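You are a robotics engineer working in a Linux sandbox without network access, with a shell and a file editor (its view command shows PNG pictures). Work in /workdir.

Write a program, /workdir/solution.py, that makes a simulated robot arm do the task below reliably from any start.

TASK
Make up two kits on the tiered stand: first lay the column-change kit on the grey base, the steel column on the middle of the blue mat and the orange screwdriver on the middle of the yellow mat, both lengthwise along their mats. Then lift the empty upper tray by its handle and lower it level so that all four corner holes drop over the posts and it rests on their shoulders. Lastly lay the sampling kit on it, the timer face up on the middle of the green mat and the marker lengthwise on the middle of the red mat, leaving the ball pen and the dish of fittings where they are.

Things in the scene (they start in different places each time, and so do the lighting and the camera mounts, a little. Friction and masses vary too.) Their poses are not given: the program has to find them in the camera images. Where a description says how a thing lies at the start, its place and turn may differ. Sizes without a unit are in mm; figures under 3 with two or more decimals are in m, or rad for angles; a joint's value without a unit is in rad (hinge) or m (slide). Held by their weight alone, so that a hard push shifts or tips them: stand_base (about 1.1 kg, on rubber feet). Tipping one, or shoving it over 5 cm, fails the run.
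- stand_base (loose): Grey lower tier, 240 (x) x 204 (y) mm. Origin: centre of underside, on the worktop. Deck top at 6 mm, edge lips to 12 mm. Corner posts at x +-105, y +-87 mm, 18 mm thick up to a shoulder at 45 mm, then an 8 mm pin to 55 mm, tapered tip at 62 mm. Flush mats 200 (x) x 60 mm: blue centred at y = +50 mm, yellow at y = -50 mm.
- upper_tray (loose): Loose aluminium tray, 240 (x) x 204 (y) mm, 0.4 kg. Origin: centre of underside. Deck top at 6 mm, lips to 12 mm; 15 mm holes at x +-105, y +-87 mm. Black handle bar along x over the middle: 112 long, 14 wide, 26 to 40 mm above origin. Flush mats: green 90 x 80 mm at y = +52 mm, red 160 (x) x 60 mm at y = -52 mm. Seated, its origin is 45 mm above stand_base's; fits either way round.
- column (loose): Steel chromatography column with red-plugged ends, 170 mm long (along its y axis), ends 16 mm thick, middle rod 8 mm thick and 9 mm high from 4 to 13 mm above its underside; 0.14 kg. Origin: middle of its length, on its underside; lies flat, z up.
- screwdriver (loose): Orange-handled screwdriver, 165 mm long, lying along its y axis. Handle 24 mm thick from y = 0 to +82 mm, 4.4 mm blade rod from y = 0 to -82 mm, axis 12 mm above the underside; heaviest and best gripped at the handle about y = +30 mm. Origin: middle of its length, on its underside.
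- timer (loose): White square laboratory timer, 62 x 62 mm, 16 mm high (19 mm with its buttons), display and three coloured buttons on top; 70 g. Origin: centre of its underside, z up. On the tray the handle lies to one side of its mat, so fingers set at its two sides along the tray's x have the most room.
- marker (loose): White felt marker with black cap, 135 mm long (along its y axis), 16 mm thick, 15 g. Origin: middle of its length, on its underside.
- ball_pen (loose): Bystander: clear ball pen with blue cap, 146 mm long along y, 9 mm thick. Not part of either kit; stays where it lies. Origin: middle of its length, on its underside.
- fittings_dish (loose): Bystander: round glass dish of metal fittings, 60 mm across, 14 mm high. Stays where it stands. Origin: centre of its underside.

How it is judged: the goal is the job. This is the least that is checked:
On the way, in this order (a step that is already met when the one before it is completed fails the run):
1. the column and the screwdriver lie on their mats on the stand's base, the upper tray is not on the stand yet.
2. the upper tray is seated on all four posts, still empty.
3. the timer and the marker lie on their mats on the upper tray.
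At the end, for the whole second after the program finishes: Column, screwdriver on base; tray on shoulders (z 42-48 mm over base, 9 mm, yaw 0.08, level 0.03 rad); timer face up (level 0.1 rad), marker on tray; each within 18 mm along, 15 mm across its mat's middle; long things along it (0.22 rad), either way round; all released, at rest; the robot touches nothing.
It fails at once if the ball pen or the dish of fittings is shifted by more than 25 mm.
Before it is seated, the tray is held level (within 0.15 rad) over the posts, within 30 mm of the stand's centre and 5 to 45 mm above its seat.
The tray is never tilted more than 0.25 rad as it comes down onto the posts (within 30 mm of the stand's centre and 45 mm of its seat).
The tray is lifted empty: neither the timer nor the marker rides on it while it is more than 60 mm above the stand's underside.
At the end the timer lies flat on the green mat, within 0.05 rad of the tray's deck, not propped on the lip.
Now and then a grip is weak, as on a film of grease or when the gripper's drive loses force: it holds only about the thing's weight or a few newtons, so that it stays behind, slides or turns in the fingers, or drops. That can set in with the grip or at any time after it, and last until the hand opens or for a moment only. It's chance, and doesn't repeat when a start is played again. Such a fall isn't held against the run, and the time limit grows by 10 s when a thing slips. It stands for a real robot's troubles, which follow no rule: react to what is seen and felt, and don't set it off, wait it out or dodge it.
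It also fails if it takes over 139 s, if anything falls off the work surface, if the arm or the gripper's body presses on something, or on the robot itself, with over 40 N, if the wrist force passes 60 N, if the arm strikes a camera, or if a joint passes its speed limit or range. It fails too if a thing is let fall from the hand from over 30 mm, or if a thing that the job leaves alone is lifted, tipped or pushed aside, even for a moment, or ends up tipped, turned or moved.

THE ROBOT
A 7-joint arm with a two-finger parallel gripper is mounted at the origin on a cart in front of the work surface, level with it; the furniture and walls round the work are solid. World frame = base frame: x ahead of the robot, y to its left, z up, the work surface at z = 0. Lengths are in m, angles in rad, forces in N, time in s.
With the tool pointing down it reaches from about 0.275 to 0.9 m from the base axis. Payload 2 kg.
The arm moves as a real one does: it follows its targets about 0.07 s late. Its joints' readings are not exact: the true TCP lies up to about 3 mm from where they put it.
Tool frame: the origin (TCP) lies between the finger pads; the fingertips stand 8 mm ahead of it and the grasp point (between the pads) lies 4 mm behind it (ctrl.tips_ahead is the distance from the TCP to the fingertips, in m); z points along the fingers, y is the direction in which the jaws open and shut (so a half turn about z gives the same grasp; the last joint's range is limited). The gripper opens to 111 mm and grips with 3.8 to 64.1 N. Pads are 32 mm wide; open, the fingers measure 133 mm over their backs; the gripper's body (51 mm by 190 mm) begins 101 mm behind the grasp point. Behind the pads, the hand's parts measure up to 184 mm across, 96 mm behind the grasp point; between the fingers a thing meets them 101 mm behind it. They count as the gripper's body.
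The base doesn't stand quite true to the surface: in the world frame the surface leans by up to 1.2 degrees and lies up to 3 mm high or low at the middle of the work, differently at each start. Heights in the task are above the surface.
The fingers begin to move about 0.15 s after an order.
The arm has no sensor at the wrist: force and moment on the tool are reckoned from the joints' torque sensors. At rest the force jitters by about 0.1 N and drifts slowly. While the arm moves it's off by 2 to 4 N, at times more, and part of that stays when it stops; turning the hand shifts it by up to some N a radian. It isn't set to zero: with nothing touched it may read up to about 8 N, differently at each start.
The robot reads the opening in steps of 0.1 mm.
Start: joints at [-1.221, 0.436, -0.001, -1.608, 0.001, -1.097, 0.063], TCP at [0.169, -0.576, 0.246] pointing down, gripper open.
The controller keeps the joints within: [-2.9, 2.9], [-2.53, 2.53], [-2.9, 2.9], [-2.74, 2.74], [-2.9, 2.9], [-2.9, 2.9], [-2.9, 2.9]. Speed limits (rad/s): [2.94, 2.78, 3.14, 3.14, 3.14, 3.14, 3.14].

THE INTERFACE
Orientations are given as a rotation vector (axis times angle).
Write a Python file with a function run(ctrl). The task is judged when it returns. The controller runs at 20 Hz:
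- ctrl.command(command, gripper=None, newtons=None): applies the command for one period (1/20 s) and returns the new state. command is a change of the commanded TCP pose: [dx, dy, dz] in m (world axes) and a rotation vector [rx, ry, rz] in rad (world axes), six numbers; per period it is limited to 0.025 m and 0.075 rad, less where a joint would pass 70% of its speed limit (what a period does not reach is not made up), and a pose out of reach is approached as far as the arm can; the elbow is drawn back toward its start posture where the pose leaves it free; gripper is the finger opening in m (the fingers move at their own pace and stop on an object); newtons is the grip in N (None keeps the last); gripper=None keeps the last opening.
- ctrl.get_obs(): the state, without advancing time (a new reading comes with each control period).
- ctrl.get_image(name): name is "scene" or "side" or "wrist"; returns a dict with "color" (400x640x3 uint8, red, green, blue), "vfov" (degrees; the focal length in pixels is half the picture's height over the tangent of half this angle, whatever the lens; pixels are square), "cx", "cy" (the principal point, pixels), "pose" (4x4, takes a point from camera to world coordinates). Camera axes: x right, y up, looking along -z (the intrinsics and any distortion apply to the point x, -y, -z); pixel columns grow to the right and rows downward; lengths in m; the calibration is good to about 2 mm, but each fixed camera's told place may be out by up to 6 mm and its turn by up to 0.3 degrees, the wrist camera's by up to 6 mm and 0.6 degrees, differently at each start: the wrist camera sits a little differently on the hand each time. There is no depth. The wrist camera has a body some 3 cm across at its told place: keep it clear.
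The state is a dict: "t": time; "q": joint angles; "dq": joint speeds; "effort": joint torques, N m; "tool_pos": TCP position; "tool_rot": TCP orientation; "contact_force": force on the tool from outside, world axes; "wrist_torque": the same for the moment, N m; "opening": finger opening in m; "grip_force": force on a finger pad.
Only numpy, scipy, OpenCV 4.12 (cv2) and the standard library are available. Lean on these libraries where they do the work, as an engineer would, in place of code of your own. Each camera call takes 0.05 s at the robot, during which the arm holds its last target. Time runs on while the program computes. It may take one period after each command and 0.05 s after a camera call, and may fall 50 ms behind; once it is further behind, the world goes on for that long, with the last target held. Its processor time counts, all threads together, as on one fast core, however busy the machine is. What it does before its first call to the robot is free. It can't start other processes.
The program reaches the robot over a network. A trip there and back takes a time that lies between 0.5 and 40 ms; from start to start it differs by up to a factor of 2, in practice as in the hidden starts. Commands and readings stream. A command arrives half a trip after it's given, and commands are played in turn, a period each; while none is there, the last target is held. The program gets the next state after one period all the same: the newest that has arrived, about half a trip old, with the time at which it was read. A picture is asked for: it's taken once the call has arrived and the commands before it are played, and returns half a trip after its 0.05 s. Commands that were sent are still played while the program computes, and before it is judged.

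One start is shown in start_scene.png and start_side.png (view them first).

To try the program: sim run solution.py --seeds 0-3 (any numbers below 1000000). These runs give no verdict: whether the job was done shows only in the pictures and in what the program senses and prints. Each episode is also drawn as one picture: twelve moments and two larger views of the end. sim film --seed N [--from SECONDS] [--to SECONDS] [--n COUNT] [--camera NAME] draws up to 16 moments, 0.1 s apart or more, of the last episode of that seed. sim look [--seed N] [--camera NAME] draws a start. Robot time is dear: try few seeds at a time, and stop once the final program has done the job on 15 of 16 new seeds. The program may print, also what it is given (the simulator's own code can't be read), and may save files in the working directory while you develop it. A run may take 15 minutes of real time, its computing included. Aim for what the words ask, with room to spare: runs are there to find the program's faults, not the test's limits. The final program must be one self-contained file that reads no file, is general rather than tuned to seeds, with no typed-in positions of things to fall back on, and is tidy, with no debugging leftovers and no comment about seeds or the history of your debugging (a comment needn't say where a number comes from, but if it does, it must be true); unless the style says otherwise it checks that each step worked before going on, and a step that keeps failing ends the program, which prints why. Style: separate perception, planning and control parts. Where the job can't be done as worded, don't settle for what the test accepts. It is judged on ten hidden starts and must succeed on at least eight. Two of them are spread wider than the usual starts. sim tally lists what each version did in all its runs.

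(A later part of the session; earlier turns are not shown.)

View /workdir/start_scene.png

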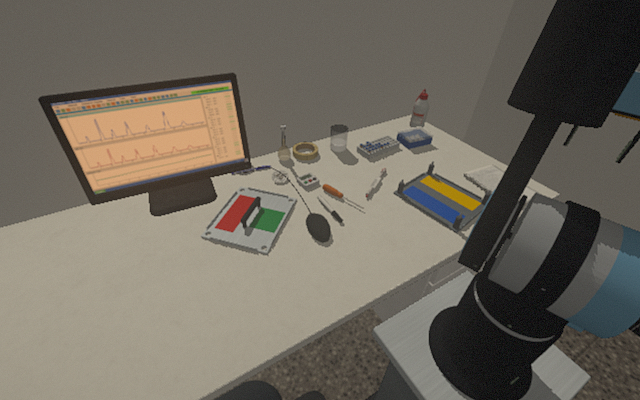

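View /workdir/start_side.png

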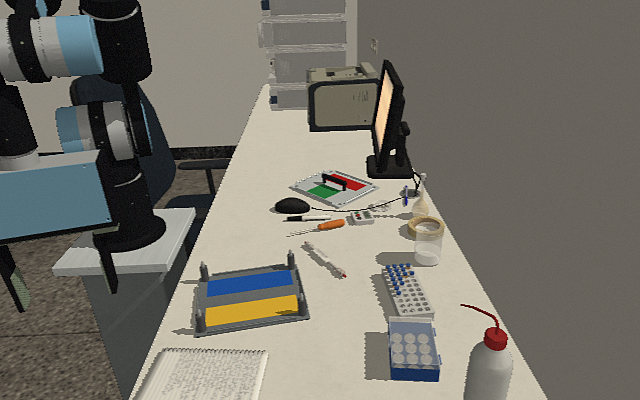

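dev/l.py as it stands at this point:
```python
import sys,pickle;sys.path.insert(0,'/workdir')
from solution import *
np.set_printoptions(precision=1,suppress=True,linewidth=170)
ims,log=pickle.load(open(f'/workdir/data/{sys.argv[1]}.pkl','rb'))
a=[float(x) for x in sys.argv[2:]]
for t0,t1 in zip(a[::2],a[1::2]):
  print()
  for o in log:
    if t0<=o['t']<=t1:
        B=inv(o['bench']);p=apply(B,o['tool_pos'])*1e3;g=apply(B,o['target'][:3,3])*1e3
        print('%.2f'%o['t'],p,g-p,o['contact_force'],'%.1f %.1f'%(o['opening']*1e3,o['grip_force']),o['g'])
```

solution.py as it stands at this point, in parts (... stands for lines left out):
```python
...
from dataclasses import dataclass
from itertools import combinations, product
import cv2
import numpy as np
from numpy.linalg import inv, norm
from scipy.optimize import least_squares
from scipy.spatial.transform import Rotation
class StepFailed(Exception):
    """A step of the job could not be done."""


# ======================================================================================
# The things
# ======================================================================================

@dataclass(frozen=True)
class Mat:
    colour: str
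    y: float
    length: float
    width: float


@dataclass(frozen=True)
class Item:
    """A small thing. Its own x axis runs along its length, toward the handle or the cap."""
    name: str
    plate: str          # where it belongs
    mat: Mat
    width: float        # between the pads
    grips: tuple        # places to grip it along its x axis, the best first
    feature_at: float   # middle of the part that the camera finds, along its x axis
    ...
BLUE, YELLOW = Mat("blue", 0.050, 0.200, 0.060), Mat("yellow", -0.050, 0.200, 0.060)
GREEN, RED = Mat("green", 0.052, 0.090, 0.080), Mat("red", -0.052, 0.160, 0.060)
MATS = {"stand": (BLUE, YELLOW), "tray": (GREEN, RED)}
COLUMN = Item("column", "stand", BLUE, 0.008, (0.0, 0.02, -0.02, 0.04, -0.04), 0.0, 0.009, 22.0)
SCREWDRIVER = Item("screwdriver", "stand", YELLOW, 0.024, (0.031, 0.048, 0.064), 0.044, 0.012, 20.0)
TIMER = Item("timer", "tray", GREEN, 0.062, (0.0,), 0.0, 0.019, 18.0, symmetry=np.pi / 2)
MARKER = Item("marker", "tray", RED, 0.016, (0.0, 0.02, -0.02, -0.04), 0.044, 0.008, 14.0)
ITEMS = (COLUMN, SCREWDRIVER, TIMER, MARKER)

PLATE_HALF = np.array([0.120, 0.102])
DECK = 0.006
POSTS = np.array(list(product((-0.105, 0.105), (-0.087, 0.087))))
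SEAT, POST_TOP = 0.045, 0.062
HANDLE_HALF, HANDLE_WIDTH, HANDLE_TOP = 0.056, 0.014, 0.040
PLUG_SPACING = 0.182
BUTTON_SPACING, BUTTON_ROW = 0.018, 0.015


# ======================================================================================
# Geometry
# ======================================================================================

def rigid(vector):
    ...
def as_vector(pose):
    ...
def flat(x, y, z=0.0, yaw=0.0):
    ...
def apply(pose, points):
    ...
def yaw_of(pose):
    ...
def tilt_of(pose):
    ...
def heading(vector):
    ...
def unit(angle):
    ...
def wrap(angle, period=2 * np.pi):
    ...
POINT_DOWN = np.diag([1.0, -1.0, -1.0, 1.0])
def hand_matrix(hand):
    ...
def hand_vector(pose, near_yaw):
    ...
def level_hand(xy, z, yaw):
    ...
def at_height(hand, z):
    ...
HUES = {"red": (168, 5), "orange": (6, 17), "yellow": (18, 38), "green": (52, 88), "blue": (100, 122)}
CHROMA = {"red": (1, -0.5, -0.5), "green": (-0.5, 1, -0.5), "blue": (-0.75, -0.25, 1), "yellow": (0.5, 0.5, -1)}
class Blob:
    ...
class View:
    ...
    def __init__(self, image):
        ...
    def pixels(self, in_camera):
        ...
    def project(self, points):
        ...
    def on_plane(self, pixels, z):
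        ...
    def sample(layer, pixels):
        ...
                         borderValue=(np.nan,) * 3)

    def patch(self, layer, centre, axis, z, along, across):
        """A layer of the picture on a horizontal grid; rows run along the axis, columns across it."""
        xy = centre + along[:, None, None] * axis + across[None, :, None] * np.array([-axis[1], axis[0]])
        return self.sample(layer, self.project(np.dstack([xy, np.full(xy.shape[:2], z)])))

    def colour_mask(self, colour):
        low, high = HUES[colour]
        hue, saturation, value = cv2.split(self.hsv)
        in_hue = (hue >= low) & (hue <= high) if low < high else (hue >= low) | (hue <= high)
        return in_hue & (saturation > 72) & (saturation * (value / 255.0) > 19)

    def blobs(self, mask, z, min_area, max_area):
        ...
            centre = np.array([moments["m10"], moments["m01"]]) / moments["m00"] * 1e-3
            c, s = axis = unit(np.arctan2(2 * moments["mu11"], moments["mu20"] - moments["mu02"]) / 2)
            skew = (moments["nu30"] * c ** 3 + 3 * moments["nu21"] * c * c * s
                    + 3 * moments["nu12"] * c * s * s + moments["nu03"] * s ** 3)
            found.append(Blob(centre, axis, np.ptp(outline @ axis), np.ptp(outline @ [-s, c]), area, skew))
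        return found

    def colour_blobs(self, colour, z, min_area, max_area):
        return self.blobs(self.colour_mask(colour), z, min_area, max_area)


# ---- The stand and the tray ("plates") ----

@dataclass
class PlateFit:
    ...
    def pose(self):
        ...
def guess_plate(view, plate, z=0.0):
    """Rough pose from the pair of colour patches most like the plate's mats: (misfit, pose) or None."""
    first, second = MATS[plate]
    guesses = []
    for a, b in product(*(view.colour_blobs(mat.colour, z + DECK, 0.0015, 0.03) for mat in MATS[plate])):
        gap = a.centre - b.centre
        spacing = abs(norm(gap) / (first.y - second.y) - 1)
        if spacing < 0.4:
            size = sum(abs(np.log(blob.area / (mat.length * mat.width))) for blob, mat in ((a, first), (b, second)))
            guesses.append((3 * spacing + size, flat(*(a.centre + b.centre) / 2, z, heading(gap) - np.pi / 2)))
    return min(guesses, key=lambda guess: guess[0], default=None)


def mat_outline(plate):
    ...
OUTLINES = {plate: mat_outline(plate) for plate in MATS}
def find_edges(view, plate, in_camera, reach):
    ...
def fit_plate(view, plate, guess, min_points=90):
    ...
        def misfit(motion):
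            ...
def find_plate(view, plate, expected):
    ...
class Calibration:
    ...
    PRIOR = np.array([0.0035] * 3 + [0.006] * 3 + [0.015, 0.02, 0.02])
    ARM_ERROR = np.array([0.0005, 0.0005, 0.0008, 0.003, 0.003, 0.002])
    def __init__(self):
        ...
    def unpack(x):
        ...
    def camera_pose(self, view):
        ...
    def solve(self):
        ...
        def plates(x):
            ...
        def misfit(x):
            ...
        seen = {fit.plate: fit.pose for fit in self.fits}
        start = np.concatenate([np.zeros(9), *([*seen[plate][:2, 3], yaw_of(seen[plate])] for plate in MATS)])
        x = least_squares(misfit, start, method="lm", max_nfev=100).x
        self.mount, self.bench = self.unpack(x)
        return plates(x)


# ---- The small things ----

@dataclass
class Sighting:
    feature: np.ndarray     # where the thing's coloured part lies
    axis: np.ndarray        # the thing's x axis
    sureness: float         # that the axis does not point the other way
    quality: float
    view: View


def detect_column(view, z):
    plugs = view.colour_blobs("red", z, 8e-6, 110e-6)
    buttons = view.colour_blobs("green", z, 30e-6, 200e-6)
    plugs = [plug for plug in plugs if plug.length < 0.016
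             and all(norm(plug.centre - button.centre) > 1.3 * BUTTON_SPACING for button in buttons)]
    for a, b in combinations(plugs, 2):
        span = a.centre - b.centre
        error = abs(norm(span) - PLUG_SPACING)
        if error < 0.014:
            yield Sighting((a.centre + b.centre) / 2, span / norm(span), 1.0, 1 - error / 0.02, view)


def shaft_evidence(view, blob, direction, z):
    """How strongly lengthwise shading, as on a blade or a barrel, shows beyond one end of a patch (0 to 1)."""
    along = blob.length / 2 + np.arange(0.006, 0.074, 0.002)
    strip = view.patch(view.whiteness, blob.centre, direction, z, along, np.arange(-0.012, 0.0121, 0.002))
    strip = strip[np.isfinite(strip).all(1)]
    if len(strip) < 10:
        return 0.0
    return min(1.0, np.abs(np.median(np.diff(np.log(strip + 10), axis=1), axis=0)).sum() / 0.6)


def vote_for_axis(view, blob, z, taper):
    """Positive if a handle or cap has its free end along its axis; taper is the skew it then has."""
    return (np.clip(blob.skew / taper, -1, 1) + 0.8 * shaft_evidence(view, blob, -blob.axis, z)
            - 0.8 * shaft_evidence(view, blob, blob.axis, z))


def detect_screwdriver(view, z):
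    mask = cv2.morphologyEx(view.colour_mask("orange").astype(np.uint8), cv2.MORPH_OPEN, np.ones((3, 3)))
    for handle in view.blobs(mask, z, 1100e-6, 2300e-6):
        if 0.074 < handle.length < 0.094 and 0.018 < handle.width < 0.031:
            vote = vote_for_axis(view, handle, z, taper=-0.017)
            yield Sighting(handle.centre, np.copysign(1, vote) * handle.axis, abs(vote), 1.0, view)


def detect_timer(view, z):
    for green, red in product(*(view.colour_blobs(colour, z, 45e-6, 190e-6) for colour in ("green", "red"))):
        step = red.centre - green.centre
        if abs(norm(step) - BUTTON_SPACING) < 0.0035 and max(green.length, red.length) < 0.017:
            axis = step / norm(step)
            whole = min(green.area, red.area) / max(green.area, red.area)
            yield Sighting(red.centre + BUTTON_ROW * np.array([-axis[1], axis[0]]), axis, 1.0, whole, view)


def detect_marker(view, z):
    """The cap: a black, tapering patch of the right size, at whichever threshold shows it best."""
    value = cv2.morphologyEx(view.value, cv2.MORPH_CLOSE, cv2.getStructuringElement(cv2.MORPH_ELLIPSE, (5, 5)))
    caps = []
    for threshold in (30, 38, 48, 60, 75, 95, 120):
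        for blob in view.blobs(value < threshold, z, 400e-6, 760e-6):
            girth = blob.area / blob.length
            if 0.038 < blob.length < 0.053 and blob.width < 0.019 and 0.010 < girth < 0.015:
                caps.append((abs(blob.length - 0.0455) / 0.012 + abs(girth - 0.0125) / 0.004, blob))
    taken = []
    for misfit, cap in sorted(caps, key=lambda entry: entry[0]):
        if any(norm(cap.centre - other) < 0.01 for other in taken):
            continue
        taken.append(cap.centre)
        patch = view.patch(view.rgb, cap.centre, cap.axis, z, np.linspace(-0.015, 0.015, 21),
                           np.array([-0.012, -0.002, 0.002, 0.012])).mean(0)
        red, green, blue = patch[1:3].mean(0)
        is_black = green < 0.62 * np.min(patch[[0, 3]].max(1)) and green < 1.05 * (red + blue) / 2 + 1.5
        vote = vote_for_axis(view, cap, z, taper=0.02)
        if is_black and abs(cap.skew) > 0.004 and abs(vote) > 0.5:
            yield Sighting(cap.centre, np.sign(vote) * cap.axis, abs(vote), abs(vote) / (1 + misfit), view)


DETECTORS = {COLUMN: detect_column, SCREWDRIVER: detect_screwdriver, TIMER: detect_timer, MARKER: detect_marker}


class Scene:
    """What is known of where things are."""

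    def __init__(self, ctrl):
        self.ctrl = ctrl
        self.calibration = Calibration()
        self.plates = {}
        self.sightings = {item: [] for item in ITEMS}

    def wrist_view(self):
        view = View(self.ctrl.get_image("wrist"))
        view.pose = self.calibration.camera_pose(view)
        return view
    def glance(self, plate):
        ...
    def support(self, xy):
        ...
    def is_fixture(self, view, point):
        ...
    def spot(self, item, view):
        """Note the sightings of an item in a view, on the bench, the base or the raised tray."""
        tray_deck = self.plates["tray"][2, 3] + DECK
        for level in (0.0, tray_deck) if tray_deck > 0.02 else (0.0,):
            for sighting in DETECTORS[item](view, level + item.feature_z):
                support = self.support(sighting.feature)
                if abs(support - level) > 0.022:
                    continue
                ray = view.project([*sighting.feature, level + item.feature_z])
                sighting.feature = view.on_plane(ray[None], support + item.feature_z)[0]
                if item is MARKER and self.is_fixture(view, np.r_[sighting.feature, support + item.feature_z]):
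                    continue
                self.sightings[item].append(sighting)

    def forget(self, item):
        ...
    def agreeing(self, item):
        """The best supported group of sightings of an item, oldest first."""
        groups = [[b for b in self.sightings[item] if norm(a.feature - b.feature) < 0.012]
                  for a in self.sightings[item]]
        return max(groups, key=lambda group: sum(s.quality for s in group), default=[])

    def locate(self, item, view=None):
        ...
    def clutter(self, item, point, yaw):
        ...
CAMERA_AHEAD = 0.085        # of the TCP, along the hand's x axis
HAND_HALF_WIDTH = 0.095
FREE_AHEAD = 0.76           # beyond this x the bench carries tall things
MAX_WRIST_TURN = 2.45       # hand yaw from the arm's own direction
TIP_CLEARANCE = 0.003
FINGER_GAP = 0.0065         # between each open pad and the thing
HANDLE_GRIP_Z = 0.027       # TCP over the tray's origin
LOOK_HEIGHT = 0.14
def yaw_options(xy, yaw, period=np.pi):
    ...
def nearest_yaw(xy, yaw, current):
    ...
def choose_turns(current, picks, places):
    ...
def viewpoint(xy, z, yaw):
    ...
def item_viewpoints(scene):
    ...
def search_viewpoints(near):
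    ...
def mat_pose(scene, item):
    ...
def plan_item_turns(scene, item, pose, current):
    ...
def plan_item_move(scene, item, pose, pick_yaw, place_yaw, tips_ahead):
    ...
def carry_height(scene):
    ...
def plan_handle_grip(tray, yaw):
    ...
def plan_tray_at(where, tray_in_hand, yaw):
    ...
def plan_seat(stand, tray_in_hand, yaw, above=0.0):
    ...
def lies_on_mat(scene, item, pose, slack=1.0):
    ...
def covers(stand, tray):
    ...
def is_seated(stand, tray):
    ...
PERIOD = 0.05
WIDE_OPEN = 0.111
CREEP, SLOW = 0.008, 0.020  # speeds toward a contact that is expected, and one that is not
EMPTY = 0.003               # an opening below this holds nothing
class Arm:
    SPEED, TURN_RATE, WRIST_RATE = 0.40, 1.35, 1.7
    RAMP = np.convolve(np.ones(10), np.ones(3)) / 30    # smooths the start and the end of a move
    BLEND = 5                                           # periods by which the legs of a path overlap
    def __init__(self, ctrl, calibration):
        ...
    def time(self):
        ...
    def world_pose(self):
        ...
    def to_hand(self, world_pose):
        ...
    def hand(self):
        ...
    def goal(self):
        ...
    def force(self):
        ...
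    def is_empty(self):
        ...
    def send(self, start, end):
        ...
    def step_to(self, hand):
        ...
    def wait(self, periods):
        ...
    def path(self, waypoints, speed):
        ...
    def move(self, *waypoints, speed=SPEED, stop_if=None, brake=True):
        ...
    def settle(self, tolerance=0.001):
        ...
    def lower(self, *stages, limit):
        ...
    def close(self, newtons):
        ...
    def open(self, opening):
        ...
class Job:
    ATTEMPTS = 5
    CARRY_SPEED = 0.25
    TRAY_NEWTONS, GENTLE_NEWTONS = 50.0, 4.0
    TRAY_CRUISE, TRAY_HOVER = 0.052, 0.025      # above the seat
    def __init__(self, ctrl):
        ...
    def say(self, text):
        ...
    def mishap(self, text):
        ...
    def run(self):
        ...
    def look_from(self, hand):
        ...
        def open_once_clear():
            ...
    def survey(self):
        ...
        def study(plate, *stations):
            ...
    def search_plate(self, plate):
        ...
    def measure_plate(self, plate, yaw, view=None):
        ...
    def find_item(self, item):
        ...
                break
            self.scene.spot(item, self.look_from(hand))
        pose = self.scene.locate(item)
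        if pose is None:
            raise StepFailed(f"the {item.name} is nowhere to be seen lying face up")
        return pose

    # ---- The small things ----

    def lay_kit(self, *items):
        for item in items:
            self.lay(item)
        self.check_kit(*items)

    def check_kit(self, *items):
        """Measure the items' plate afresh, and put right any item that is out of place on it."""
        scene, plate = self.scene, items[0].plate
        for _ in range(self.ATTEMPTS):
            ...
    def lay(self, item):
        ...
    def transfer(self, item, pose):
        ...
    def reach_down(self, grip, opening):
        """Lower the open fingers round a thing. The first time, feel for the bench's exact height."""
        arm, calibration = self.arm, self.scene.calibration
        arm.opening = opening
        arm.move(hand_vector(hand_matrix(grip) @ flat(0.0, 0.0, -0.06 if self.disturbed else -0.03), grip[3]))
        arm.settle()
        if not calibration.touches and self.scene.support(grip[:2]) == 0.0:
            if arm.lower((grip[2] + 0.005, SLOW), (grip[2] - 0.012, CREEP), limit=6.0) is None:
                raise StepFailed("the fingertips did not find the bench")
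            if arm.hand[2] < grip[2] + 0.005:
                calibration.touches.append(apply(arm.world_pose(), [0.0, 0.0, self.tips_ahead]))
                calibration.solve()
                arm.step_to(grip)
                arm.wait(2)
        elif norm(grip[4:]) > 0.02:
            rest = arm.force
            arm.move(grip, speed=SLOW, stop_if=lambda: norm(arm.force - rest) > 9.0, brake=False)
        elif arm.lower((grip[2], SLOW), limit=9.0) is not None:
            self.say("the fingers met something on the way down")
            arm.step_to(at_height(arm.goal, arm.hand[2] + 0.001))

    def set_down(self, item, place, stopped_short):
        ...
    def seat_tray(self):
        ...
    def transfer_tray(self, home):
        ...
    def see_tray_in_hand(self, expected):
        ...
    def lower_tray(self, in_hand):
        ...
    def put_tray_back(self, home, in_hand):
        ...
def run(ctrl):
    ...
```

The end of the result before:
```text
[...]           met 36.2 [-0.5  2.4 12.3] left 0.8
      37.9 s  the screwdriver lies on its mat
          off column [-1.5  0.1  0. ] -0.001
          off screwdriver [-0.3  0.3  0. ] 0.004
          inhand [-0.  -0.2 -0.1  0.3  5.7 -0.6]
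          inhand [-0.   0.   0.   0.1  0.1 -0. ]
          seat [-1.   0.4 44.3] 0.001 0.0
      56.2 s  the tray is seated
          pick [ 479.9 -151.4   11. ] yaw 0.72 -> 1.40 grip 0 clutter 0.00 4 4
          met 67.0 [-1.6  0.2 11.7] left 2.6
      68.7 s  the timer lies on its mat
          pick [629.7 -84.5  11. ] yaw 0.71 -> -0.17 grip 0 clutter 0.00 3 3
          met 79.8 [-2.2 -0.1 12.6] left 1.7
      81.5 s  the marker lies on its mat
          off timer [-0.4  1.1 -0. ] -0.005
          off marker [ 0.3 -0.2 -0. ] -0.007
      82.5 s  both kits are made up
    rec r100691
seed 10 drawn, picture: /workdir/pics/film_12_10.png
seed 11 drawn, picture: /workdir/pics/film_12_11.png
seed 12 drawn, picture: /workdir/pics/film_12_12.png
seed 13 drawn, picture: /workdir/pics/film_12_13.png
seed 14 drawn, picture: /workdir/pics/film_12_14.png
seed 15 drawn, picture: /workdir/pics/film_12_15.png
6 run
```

```bash
cd /workdir; python3 dev/l.py r100691 44 55.2 | awk 'NR%4==0'; python3 - <<'E'
import pickle,cv2,numpy as np
a=[]
for n,t0,t1 in (('r80039',65,70),('r72013',65,70),('r72013',7,8),('r67971',67,71),('r97579',24,28),('r84344',24,28),('r100691',56,57)):
    ims,_=pickle.load(open(f'data/{n}.pkl','rb'))
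    a+=[i['color'][...,::-1] for i in ims if t0<i['obs']['t']<t1]
a=(a+[a[0]*0]*3)[:9]
cv2.imwrite('m1.png',np.vstack([np.hstack(a[i:i+3]) for i in (0,3,6)]))
E
```

View /workdir/m1.png

```text
44.12 [ 505.7 -348.8   34.4] [-0.1  0.5 -2.1] [-2.9 -0.1  1.6] 36.0 0.0 0.036
44.32 [ 505.7 -348.8   30.4] [-0.1  0.5 -2.1] [-3.5 -0.3  1.7] 36.0 0.0 0.036
44.52 [ 505.4 -348.6   27.3] [ 0.2  0.3 -0.2] [-3.3 -0.3  1.5] 36.0 0.0 0.036
44.72 [ 505.4 -348.6   27. ] [0.2 0.3 0.1] [-3.2 -0.4  1.8] 36.0 0.0 0.0
44.92 [ 505.4 -348.6   27.2] [ 0.2  0.3 -0.1] [-3.3  0.4 -1.5] 13.8 50.0 0.0
45.12 [ 505.5 -348.5   28. ] [0.1 0.2 3.1] [-2.2 -0.9 -2.9] 13.8 49.3 0.0
45.32 [ 504.1 -347.8   42.2] [ 1.5 -0.5 10.7] [-3.  -0.3 -3.7] 13.8 49.2 0.0
45.52 [ 505.8 -348.4   77.5] [-0.3  0.1 12. ] [-2.4 -0.9 -1.4] 13.8 49.2 0.0
45.72 [ 506.9 -349.2  112.6] [-1.4  1.3  3.4] [-3.  -1.4 -1.2] 13.8 49.2 0.0
45.92 [ 504.9 -344.9  124.6] [-1.6  9.1 -0.9] [-1.7 -3.1 -1.3] 13.8 49.2 0.0
46.12 [ 499.1 -317.9  122.9] [-1.6 13.7  0.8] [-2.4 -2.1 -1.7] 13.8 49.2 0.0
46.32 [ 491.4 -274.3  123.5] [-2.5 17.1  0.2] [-2.4 -0.8 -2.7] 13.8 49.2 0.0
46.52 [ 482.8 -224.8  124.2] [-2.7 16.1 -0.4] [-2.6 -1.3 -2.7] 13.8 49.2 0.0
46.72 [ 473.8 -176.4  124.2] [-2.6 16.2 -0.4] [-2.7 -1.4 -1.5] 13.8 49.2 0.0
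46.92 [ 464.8 -127.9  124.2] [-2.5 16.4 -0.5] [-3.7 -1.6 -1.1] 13.8 49.2 0.0
47.12 [455.8 -79.5 124.3] [-2.4 16.5 -0.6] [-2.  -1.3 -2.1] 13.8 49.2 0.0
47.32 [446.8 -31.  124.4] [-2.3 16.5 -0.6] [-3.6 -1.4 -1.6] 13.8 49.2 0.0
47.52 [437.7  17.3 124.4] [-2.1 16.8 -0.7] [-3.8 -0.9 -1.4] 13.8 49.2 0.0
47.72 [428.7  65.2 124.5] [-2.  17.5 -0.8] [-2.  -1.6 -2.3] 13.8 49.2 0.0
47.92 [419.2 113.5 124.3] [-1.4 17.7 -0.5] [-2.4 -0.6 -1.1] 13.8 49.2 0.0
48.12 [410.8 162.1 125.2] [-1.8 17.6 -1.4] [-2.9 -1.  -1. ] 13.8 49.2 0.0
48.32 [401.8 210.6 125.1] [-1.7 17.7 -1.4] [-2.5 -1.3 -3. ] 13.8 49.2 0.0
48.52 [392.9 259.  125.1] [-1.7 17.8 -1.4] [-3.7 -2.3 -2. ] 13.8 49.2 0.0
48.72 [384.3 305.3 125. ] [-0.6 12.5 -1.2] [-3.9 -1.  -2.2] 13.8 49.2 0.0
48.92 [379.  334.3 124.6] [ 0.7  5.3 -0.9] [-3.5 -0.3 -1.3] 13.8 49.2 0.0
49.12 [378.4 343.3 124.3] [ 0.5  0.3 -0.6] [-3.  -1.3 -1.9] 13.8 49.2 0.0
49.32 [379.4 342.2 124.7] [-0.5  1.4 -0.9] [-2.5 -1.8 -2.1] 13.8 49.2 0.0
49.52 [379.3 342.7 124.6] [-0.4  0.9 -0.9] [-2.6 -1.8 -1.9] 13.8 49.2 0.0
49.77 [379.  343.1 124.4] [ 0.   0.4 -0.7] [-2.9 -1.6 -1.9] 13.8 49.2 0.0
49.98 [378.9 343.3 124.5] [ 0.1  0.2 -0.7] [-2.9 -1.6 -2. ] 13.8 49.2 0.0
50.17 [378.6 343.3 123.6] [ 0.5  0.1 -2.7] [-3.1 -1.9 -1.2] 13.8 49.2 0.0
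50.38 [379.8 343.8 116.7] [-0.7 -0.3 -5. ] [-3.2 -2.2 -0.5] 13.8 49.2 0.0
50.58 [379.2 342.6 104.9] [-0.1  0.8 -3.5] [-3.  -0.6 -1.6] 13.8 49.2 0.0
50.77 [379.3 342.3  97.8] [-0.2  1.1 -0.9] [-3.8 -1.3 -2.2] 13.8 49.2 0.0
50.98 [379.1 342.7  97.3] [-0.1  0.8 -0.5] [-3.6 -1.5 -2. ] 13.8 49.2 0.0
51.17 [378.9 342.7  97.3] [ 0.2  0.8 -0.5] [-3.6 -1.8 -2. ] 13.8 49.2 0.0
51.44 [379.  342.8  97.6] [ 0.   0.6 -1.4] [-3.4 -1.7 -2.1] 13.8 49.2 0.0
51.64 [379.5 343.4  95.9] [-0.5  0.1 -2.1] [-3.8 -1.7 -2.3] 13.8 49.2 0.0
51.84 [379.5 343.4  93.1] [-0.5  0.1 -1.7] [-3.7 -1.3 -2. ] 13.8 49.2 0.0
52.04 [379.2 343.1  90.6] [-0.2  0.4 -1.6] [-3.4 -1.1 -1.7] 13.8 49.2 0.0
52.24 [379.2 343.   88.2] [-0.1  0.4 -1.6] [-3.6 -0.9 -1.9] 13.8 49.2 0.0
52.44 [379.1 343.   85.7] [-0.1  0.4 -1.5] [-3.5 -0.6 -1.6] 13.8 49.2 0.0
52.64 [379.1 343.   83.3] [-0.1  0.5 -1.5] [-3.6 -0.7 -1.9] 13.8 49.2 0.0
52.84 [379.1 343.   80.9] [-0.1  0.5 -1.5] [-3.1 -0.7 -1.8] 13.8 49.2 0.0
53.04 [379.1 343.   78.5] [-0.1  0.5 -1.5] [-3.4 -0.1 -1.5] 13.8 49.2 0.0
53.24 [379.1 343.   76.1] [-0.1  0.5 -1.4] [-3.7 -0.  -1.4] 13.8 49.2 0.0
53.44 [379.1 343.   74.4] [-0.1  0.5 -1.2] [-3.8 -0.2 -1.5] 13.8 49.2 0.0
53.64 [379.2 343.   72.9] [-0.1  0.4 -1.3] [-3.7 -0.2 -1.5] 13.8 49.2 0.0
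53.84 [379.1 343.   71.2] [-0.1  0.5 -1.3] [-3.7 -0.5 -1.3] 13.8 49.2 0.0
54.04 [379.5 342.9  70.2] [-0.5  0.5 -1.8] [-3.9 -1.9  5.8] 13.8 49.2 0.0
54.24 [379.5 343.   68.5] [-0.4  0.5 -0.8] [-3.5 -2.1  6. ] 13.8 49.2 0.0
54.44 [379.4 343.1  68.5] [-0.3  0.4 -0.7] [-3.2 -1.8  4.6] 13.8 49.2 0.036
54.64 [378.9 343.2  68.3] [ 0.2  0.2 -0.6] [-3.6 -1.   2.5] 33.4 0.0 0.036
54.84 [377.6 341.6  70.2] [1.4 1.8 8. ] [-3.3 -1.3  0.5] 36.0 0.0 0.036
55.04 [378.2 342.3  96.6] [ 0.9  1.1 12.3] [-3.5 -0.8  0.6] 36.0 0.0 0.036
```

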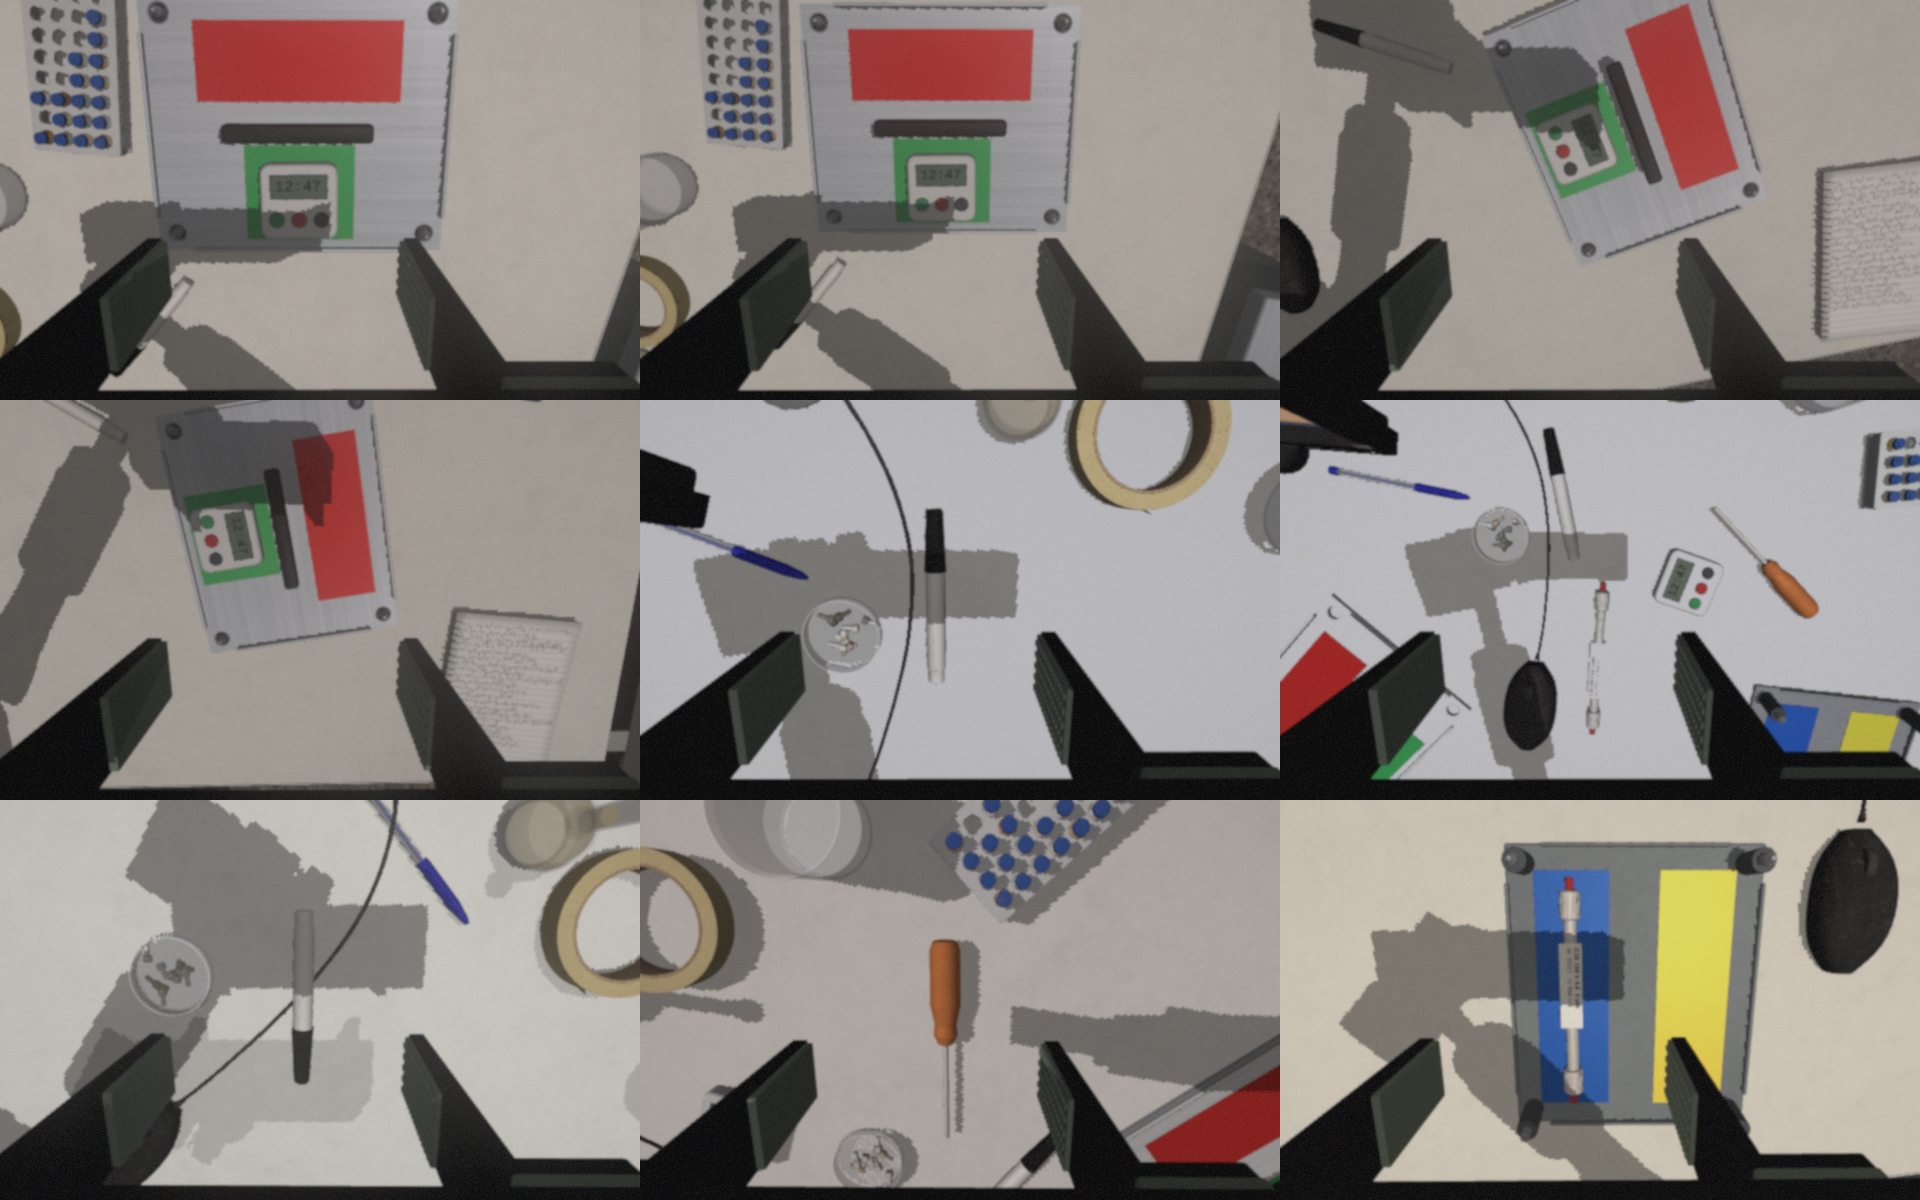

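```bash
cd /workdir; cat > dev/c.py <<'E'
import sys,pickle;sys.path.insert(0,'/workdir')
from solution import *
ims,_=pickle.load(open('data/r80039.pkl','rb'))
I=[i for i in ims if 65<i['obs']['t']<70];out=[]
for i,(u,w) in zip(I[:3],((298,220),(302,205),(285,150))):
    v=View(i);c=v.rgb[w-40:w+40,u-45:u+45];m=np.dstack([v.colour_mask('red'),v.colour_mask('green'),v.colour_mask('orange')])[w-40:w+40,u-45:u+45]*np.uint8(255)
    print(v.hsv[w,u-30:u+12:2].T)
    out.append(cv2.resize(np.vstack([c,m])[...,::-1],None,fx=5,fy=5,interpolation=0))
cv2.imwrite('m1.png',np.hstack(out))
E
python3 dev/c.py
```

View /workdir/m1.png

```text
[[ 48  62  65  66  65  64  64  64  60  23   6   9   4   3   1   2   3   3
    3   5  10]
 [ 16  56  65  62  64  60  60  60  24  11  14  29  78  99  93  99 101  98
   96  70  17]
 [ 82  68  67  66  68  68  68  68  74  89  93  88  78  75  77  77  78  78
   80  80  90]]
[[23 48 66 65 65 65 63 65 57 30 12  5  4  1  2  2  4  3  4 24 12]
 [11 14 62 67 63 70 65 68 34 12 14 33 83 94 88 93 96 88 44 14 14]
 [94 88 78 72 69 69 71 71 75 88 93 86 77 76 78 77 77 78 81 90 91]]
[[135 135  64  65  60  24  10   8  10  10   6   1   0   2   0   1   2   3
   11  11  13]
 [  3   4  15  75  57   9  14  13  14  14  27 104 136 139 137 141 137  66
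   18  13  14]
 [146 144 136 129 125 139 159 161 161 159 140 120 124 128 130 134 136 135
  156 162 163]]
```

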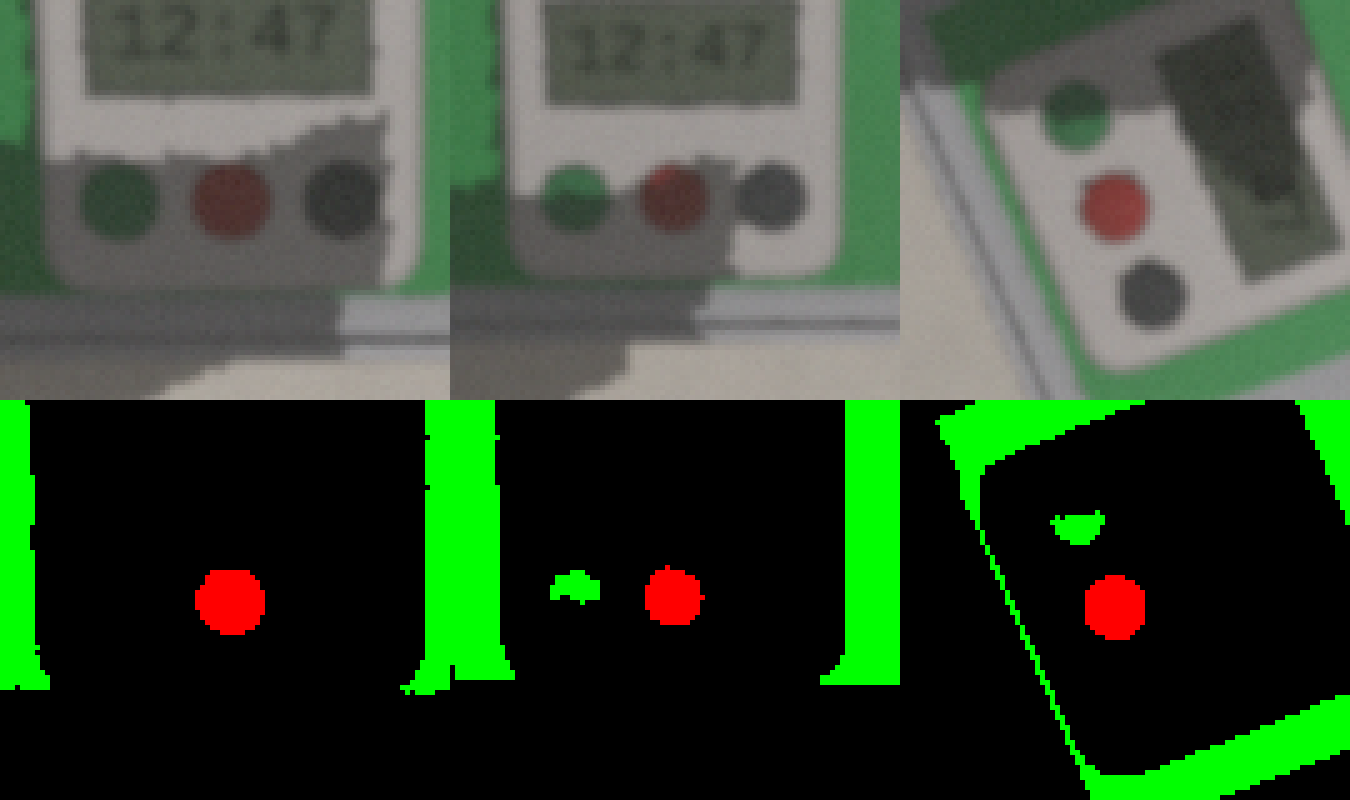

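```bash
cd /workdir; cat > dev/ed.py <<'E'
s=open('/workdir/solution.py').read()
def rep(a,b):
    global s
    assert s.count(a)==1,(s.count(a),a)
    s=s.replace(a,b)
def block(a,b,new):
    global s
    i=s.index(a);j=s.index(b,i);s=s[:i]+new+s[j:]
def save(): open('/workdir/solution.py','w').write(s)
E
cat > dev/e1.py <<'E'
exec(open('/workdir/dev/ed.py').read())
rep('''

@dataclass
class Blob:''','''SATURATIONS = (85, 58, 38)      # thresholds to try, since glare and shadow wash colours out


@dataclass
class Blob:''')
block('    def colour_mask','    def blobs','''    def colour_mask(self, colour, least):
        low, high = HUES[colour]
        spans = [(low, high)] if low < high else [(low, 180), (0, high)]
        return sum(cv2.inRange(self.hsv, (a, least, 30), (b, 255, 255)) for a, b in spans)

''')
rep('''    def colour_blobs(self, colour, z, min_area, max_area):
        return self.blobs(self.colour_mask(colour), z, min_area, max_area)''','''    def colour_blobs(self, colour, least, z, min_area, max_area):
        return self.blobs(self.colour_mask(colour, least), z, min_area, max_area)''')
rep("view.colour_blobs(mat.colour, z + DECK, 0.0015, 0.03) for mat in MATS[plate])):","patches)):")
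rep("    for a, b in product(*(patches)):","    patches = [view.colour_blobs(mat.colour, 60, z + DECK, 0.0015, 0.03) for mat in MATS[plate]]\n    for a, b in product(*patches):")
block('def detect_column','def shaft_evidence','''def detect_column(view, z):
    """Two red plugs the right way apart, neither of them the timer's red button."""
    for least in SATURATIONS:
        plugs = [plug for plug in view.colour_blobs("red", least, z, 10e-6, 85e-6)
                 if plug.length < 0.015 and plug.width < 0.0085]
        for a, b in combinations(plugs, 2):
            span = a.centre - b.centre
            error = abs(norm(span) - PLUG_SPACING)
            if error < 0.014:
                quality = (1 - error / 0.02) * min(1.0, np.sqrt(a.area * b.area) / 40e-6)
                yield Sighting((a.centre + b.centre) / 2, span / norm(span), 1.0, quality, view)


''')
block('def detect_screwdriver','DETECTORS =','''def detect_screwdriver(view, z):
    """The orange handle, which narrows toward the blade."""
    for least in SATURATIONS:
        mask = cv2.morphologyEx(view.colour_mask("orange", least), cv2.MORPH_OPEN, np.ones((3, 3)))
        for handle in view.blobs(mask, z, 1100e-6, 2300e-6):
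            if 0.074 < handle.length < 0.094 and 0.018 < handle.width < 0.031:
                vote = vote_for_axis(view, handle, z, taper=-0.017)
                quality = least / SATURATIONS[0] / (1 + abs(handle.length - 0.083) / 0.01)
                yield Sighting(handle.centre, np.copysign(1, vote) * handle.axis, abs(vote), quality, view)


def detect_timer(view, z):
    """The green button and the red one beside it."""
    buttons = [[blob for least in SATURATIONS for blob in view.colour_blobs(colour, least, z, 45e-6, 190e-6)
                if blob.length < 0.017] for colour in ("green", "red")]
    for green, red in product(*buttons):
        step = red.centre - green.centre
        if abs(norm(step) - BUTTON_SPACING) < 0.003:
            axis = step / norm(step)
            quality = 1 / (1 + sum(abs(blob.area / BUTTON_AREA - 1) for blob in (green, red)))
            yield Sighting(red.centre + BUTTON_ROW * np.array([-axis[1], axis[0]]), axis, 1.0, quality, view)


def detect_marker(view, z):
    """The black, tapering cap."""
    value = cv2.morphologyEx(view.value, cv2.MORPH_CLOSE, cv2.getStructuringElement(cv2.MORPH_ELLIPSE, (5, 5)))
    for threshold in np.geomspace(28, 130, 11):
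        for cap in view.blobs(value < threshold, z, 400e-6, 760e-6):
            girth = cap.area / cap.length
            if not (0.038 < cap.length < 0.053 and cap.width < 0.019 and 0.010 < girth < 0.015):
                continue
            patch = view.patch(view.rgb, cap.centre, cap.axis, z, np.linspace(-0.015, 0.015, 21),
                               np.array([-0.012, -0.002, 0.002, 0.012])).mean(0)
            red, green, blue = patch[1:3].mean(0)
            is_black = green < 0.75 * np.min(patch[[0, 3]].max(1)) and green < 1.05 * (red + blue) / 2 + 1.5
            vote = vote_for_axis(view, cap, z, taper=0.02)
            if is_black and abs(cap.skew) > 0.004 and abs(vote) > 0.5:
                misfit = abs(cap.length - 0.0455) / 0.012 + abs(girth - 0.0125) / 0.004
                yield Sighting(cap.centre, np.sign(vote) * cap.axis, abs(vote), abs(vote) / (1 + misfit), view)


def best_sightings(item, view, z):
    """An item's sightings at a height in one view, keeping only the best at each place."""
    kept = []
    for sighting in sorted(DETECTORS[item](view, z), key=lambda s: -s.quality):
        if all(norm(sighting.feature - other.feature) > SAME_PLACE for other in kept):
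            kept.append(sighting)
    return kept


''')
i=s.index('def best_sightings');j=s.index('DETECTORS =');k=s.index('class Scene')
s=s[:i]+s[j:k]+s[i:j]+s[k:]
rep("BUTTON_SPACING, BUTTON_ROW = 0.018, 0.015","BUTTON_SPACING, BUTTON_ROW, BUTTON_AREA = 0.018, 0.015, 105e-6")
rep("# ---- The small things ----\n\n@dataclass","# ---- The small things ----\n\nSAME_PLACE = 0.012\n\n\n@dataclass")
rep("norm(a.feature - b.feature) < 0.012]","norm(a.feature - b.feature) < SAME_PLACE]")
rep("in DETECTORS[item](view, level + item.feature_z):","in best_sightings(item, view, level + item.feature_z):")
rep("if arm.hand[2] < grip[2] + 0.005:","if arm.hand[2] < grip[2] + 0.006:")
save()
E
python3 dev/e1.py
cat > dev/stress.py <<'E'
import sys,pickle,glob,time;sys.path.insert(0,'/workdir')
from solution import *
from collections import Counter
from multiprocessing import Pool
cv2.setNumThreads(1)
def deg(c,m):
    c=c.astype('f');rng=np.random.default_rng(0)
    if m=='haze': c=c*.85+25
    if m=='dim': c=c*.55+rng.normal(0,2.5,c.shape)
    if m=='warm': c=c*[1.08,1,.88]
    if m=='cool': c=c*[.9,1,1.1]
    if m=='bright': c=c*1.35
    if m=='blur': c=cv2.GaussianBlur(c,(0,0),1.1)
    return np.clip(c,0,255).astype('u1')
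def one(f):
    ims,log=pickle.load(open(f,'rb'));W=[i for i in ims if i['name']=='wrist'];C=Counter();msg=[]
    cal=W[6];base={}
    for m in ('none','haze','dim','warm','cool','bright','blur'):
        for p in MATS:
            gs=[guess_plate(View(dict(i,color=deg(i['color'],m))),p) for i in ims[:2]];g=min(filter(None,gs),key=lambda g:g[0],default=None)
            if g is None or norm((g[1]-cal['plates'][p])[:2,3])>.04: msg.append((f,m,p,'glance bad'))
        for j,i in enumerate(W):
            if i['obs']['opening']<.1: continue
            k=cal if j<6 else i;v=View(dict(i,color=deg(i['color'],m)));v.pose=inv(k['bench'])@v.told@k['mount'];sc=Scene(None);sc.plates=k['plates']
            if j in (0,1,4,5):
                C[m,'plate']+=sum(fit_plate(v,p,sc.plates[p]) is not None for p in MATS)
            for it in ITEMS:
                sc.spot(it,v)
                if m=='none': base.setdefault(it,[]).extend(sc.sightings[it])
                for q in sc.sightings[it]: base.setdefault(('all',it),[]).append((m,j,q))
    for it in ITEMS:
        for m,j,q in base['all',it]:
            near=[b for b in base[it] if norm(b.feature-q.feature)<.008]
            if len(near)<2: C[m,it.name+'_false']+=1;msg.append((f,m,j,it.name,'false',np.round(q.feature,3),round(q.quality,2)))
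            else:
                C[m,it.name]+=1
                if it is not COLUMN and sum(b.axis@q.axis for b in near)<0: msg.append((f,m,j,it.name,'flip',q.sureness))
    return C,msg
if __name__=='__main__':
    R=Pool(4).map(one,sys.argv[1:] or sorted(glob.glob('data/r*.pkl')));C=sum((r[0] for r in R),Counter())
    for m in ('none','haze','dim','warm','cool','bright','blur'): print(m,{k[1]:v for k,v in sorted(C.items()) if k[0]==m})
    for r in R:
        for x in r[1]: print(*x)
E
OMP_NUM_THREADS=1 python3 dev/stress.py
```

```text
none {'column': 42, 'column_false': 1, 'marker': 46, 'marker_false': 6, 'plate': 28, 'screwdriver': 36, 'timer': 63}
haze {'column': 42, 'column_false': 1, 'marker': 45, 'marker_false': 4, 'plate': 28, 'screwdriver': 35, 'screwdriver_false': 1, 'timer': 62}
dim {'column': 41, 'column_false': 1, 'marker': 43, 'marker_false': 4, 'plate': 28, 'screwdriver': 36, 'timer': 62}
warm {'column': 37, 'column_false': 1, 'marker': 45, 'marker_false': 5, 'plate': 28, 'screwdriver': 36, 'screwdriver_false': 2, 'timer': 54}
cool {'column': 41, 'column_false': 1, 'marker': 44, 'marker_false': 6, 'plate': 28, 'screwdriver': 35, 'screwdriver_false': 1, 'timer': 63}
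bright {'column': 42, 'column_false': 2, 'marker': 46, 'marker_false': 2, 'plate': 28, 'screwdriver': 36, 'timer': 63}
blur {'column': 42, 'column_false': 1, 'marker': 45, 'marker_false': 8, 'plate': 28, 'screwdriver': 36, 'timer': 63}
data/r100691.pkl none 6 column false [ 0.492 -0.072] 0.55
data/r100691.pkl haze 6 column false [ 0.491 -0.072] 0.55
data/r100691.pkl dim 6 column false [ 0.491 -0.072] 0.55
data/r100691.pkl warm 6 column false [ 0.492 -0.072] 0.55
data/r100691.pkl cool 6 column false [ 0.491 -0.073] 0.55
data/r100691.pkl bright 6 column false [ 0.491 -0.072] 0.55
data/r100691.pkl bright 6 column false [ 0.476 -0.248] 0.33
data/r100691.pkl blur 6 column false [ 0.491 -0.072] 0.55
data/r100691.pkl warm 0 screwdriver false [ 0.274 -0.498] 0.4
data/r100691.pkl none 15 marker false [ 0.49  -0.141] 0.44
data/r100691.pkl cool 15 marker false [ 0.49  -0.141] 0.42
data/r100691.pkl cool 15 marker false [ 0.294 -0.102] 0.4
data/r100691.pkl cool 17 marker false [ 0.442 -0.037] 0.57
data/r100691.pkl bright 15 marker false [ 0.49  -0.141] 0.52
data/r100691.pkl blur 15 marker false [ 0.489 -0.141] 0.72
data/r67971.pkl warm 6 screwdriver false [ 0.616 -0.135] 0.38
data/r67971.pkl none 0 marker false [ 0.582 -0.14 ] 0.72
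data/r67971.pkl dim 0 marker false [ 0.582 -0.14 ] 0.63
data/r67971.pkl blur 0 marker false [ 0.582 -0.14 ] 0.71
data/r72013.pkl warm 2 marker false [0.454 0.039] 0.46
data/r80039.pkl haze 5 screwdriver false [0.761 0.029] 0.95
data/r80039.pkl haze 8 screwdriver flip 0.05370141687136426
data/r80039.pkl cool 5 screwdriver false [0.761 0.029] 0.94
data/r80039.pkl none 16 marker false [ 0.742 -0.328] 0.61
data/r80039.pkl haze 6 marker false [ 0.493 -0.059] 0.68
data/r80039.pkl dim 1 marker false [ 0.489 -0.054] 0.57
data/r80039.pkl warm 17 marker false [ 0.157 -0.07 ] 0.6
data/r80039.pkl blur 16 marker false [ 0.742 -0.328] 0.62
data/r84344.pkl warm stand glance bad
data/r84344.pkl none 5 marker false [0.442 0.137] 0.54
data/r84344.pkl none 8 marker false [0.721 0.161] 0.76
data/r84344.pkl dim 8 marker false [0.721 0.162] 0.9
data/r84344.pkl warm 5 marker false [0.442 0.135] 0.64
data/r84344.pkl cool 9 marker false [0.463 0.199] 0.49
data/r84344.pkl cool 19 marker false [0.355 0.362] 0.62
data/r84344.pkl bright 5 marker false [0.442 0.136] 0.66
data/r84344.pkl blur 5 marker false [0.443 0.136] 0.55
data/r84344.pkl blur 8 marker false [0.721 0.16 ] 0.68
data/r86779.pkl none 0 marker false [ 0.339 -0.368] 0.61
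data/r86779.pkl haze 0 marker false [ 0.339 -0.369] 0.55
data/r86779.pkl haze 3 marker false [ 0.75 -0.29] 0.47
data/r86779.pkl dim 0 marker false [ 0.339 -0.368] 0.53
data/r86779.pkl warm 0 marker false [ 0.339 -0.369] 0.56
data/r86779.pkl warm 3 marker false [ 0.75 -0.29] 0.46
data/r86779.pkl cool 0 marker false [ 0.339 -0.369] 0.57
data/r86779.pkl blur 0 marker false [ 0.339 -0.368] 0.6
data/r86779.pkl blur 0 marker false [ 0.459 -0.358] 0.47
data/r86779.pkl blur 3 marker false [ 0.75 -0.29] 0.6
data/r97579.pkl haze 4 marker false [ 0.265 -0.084] 0.95
```

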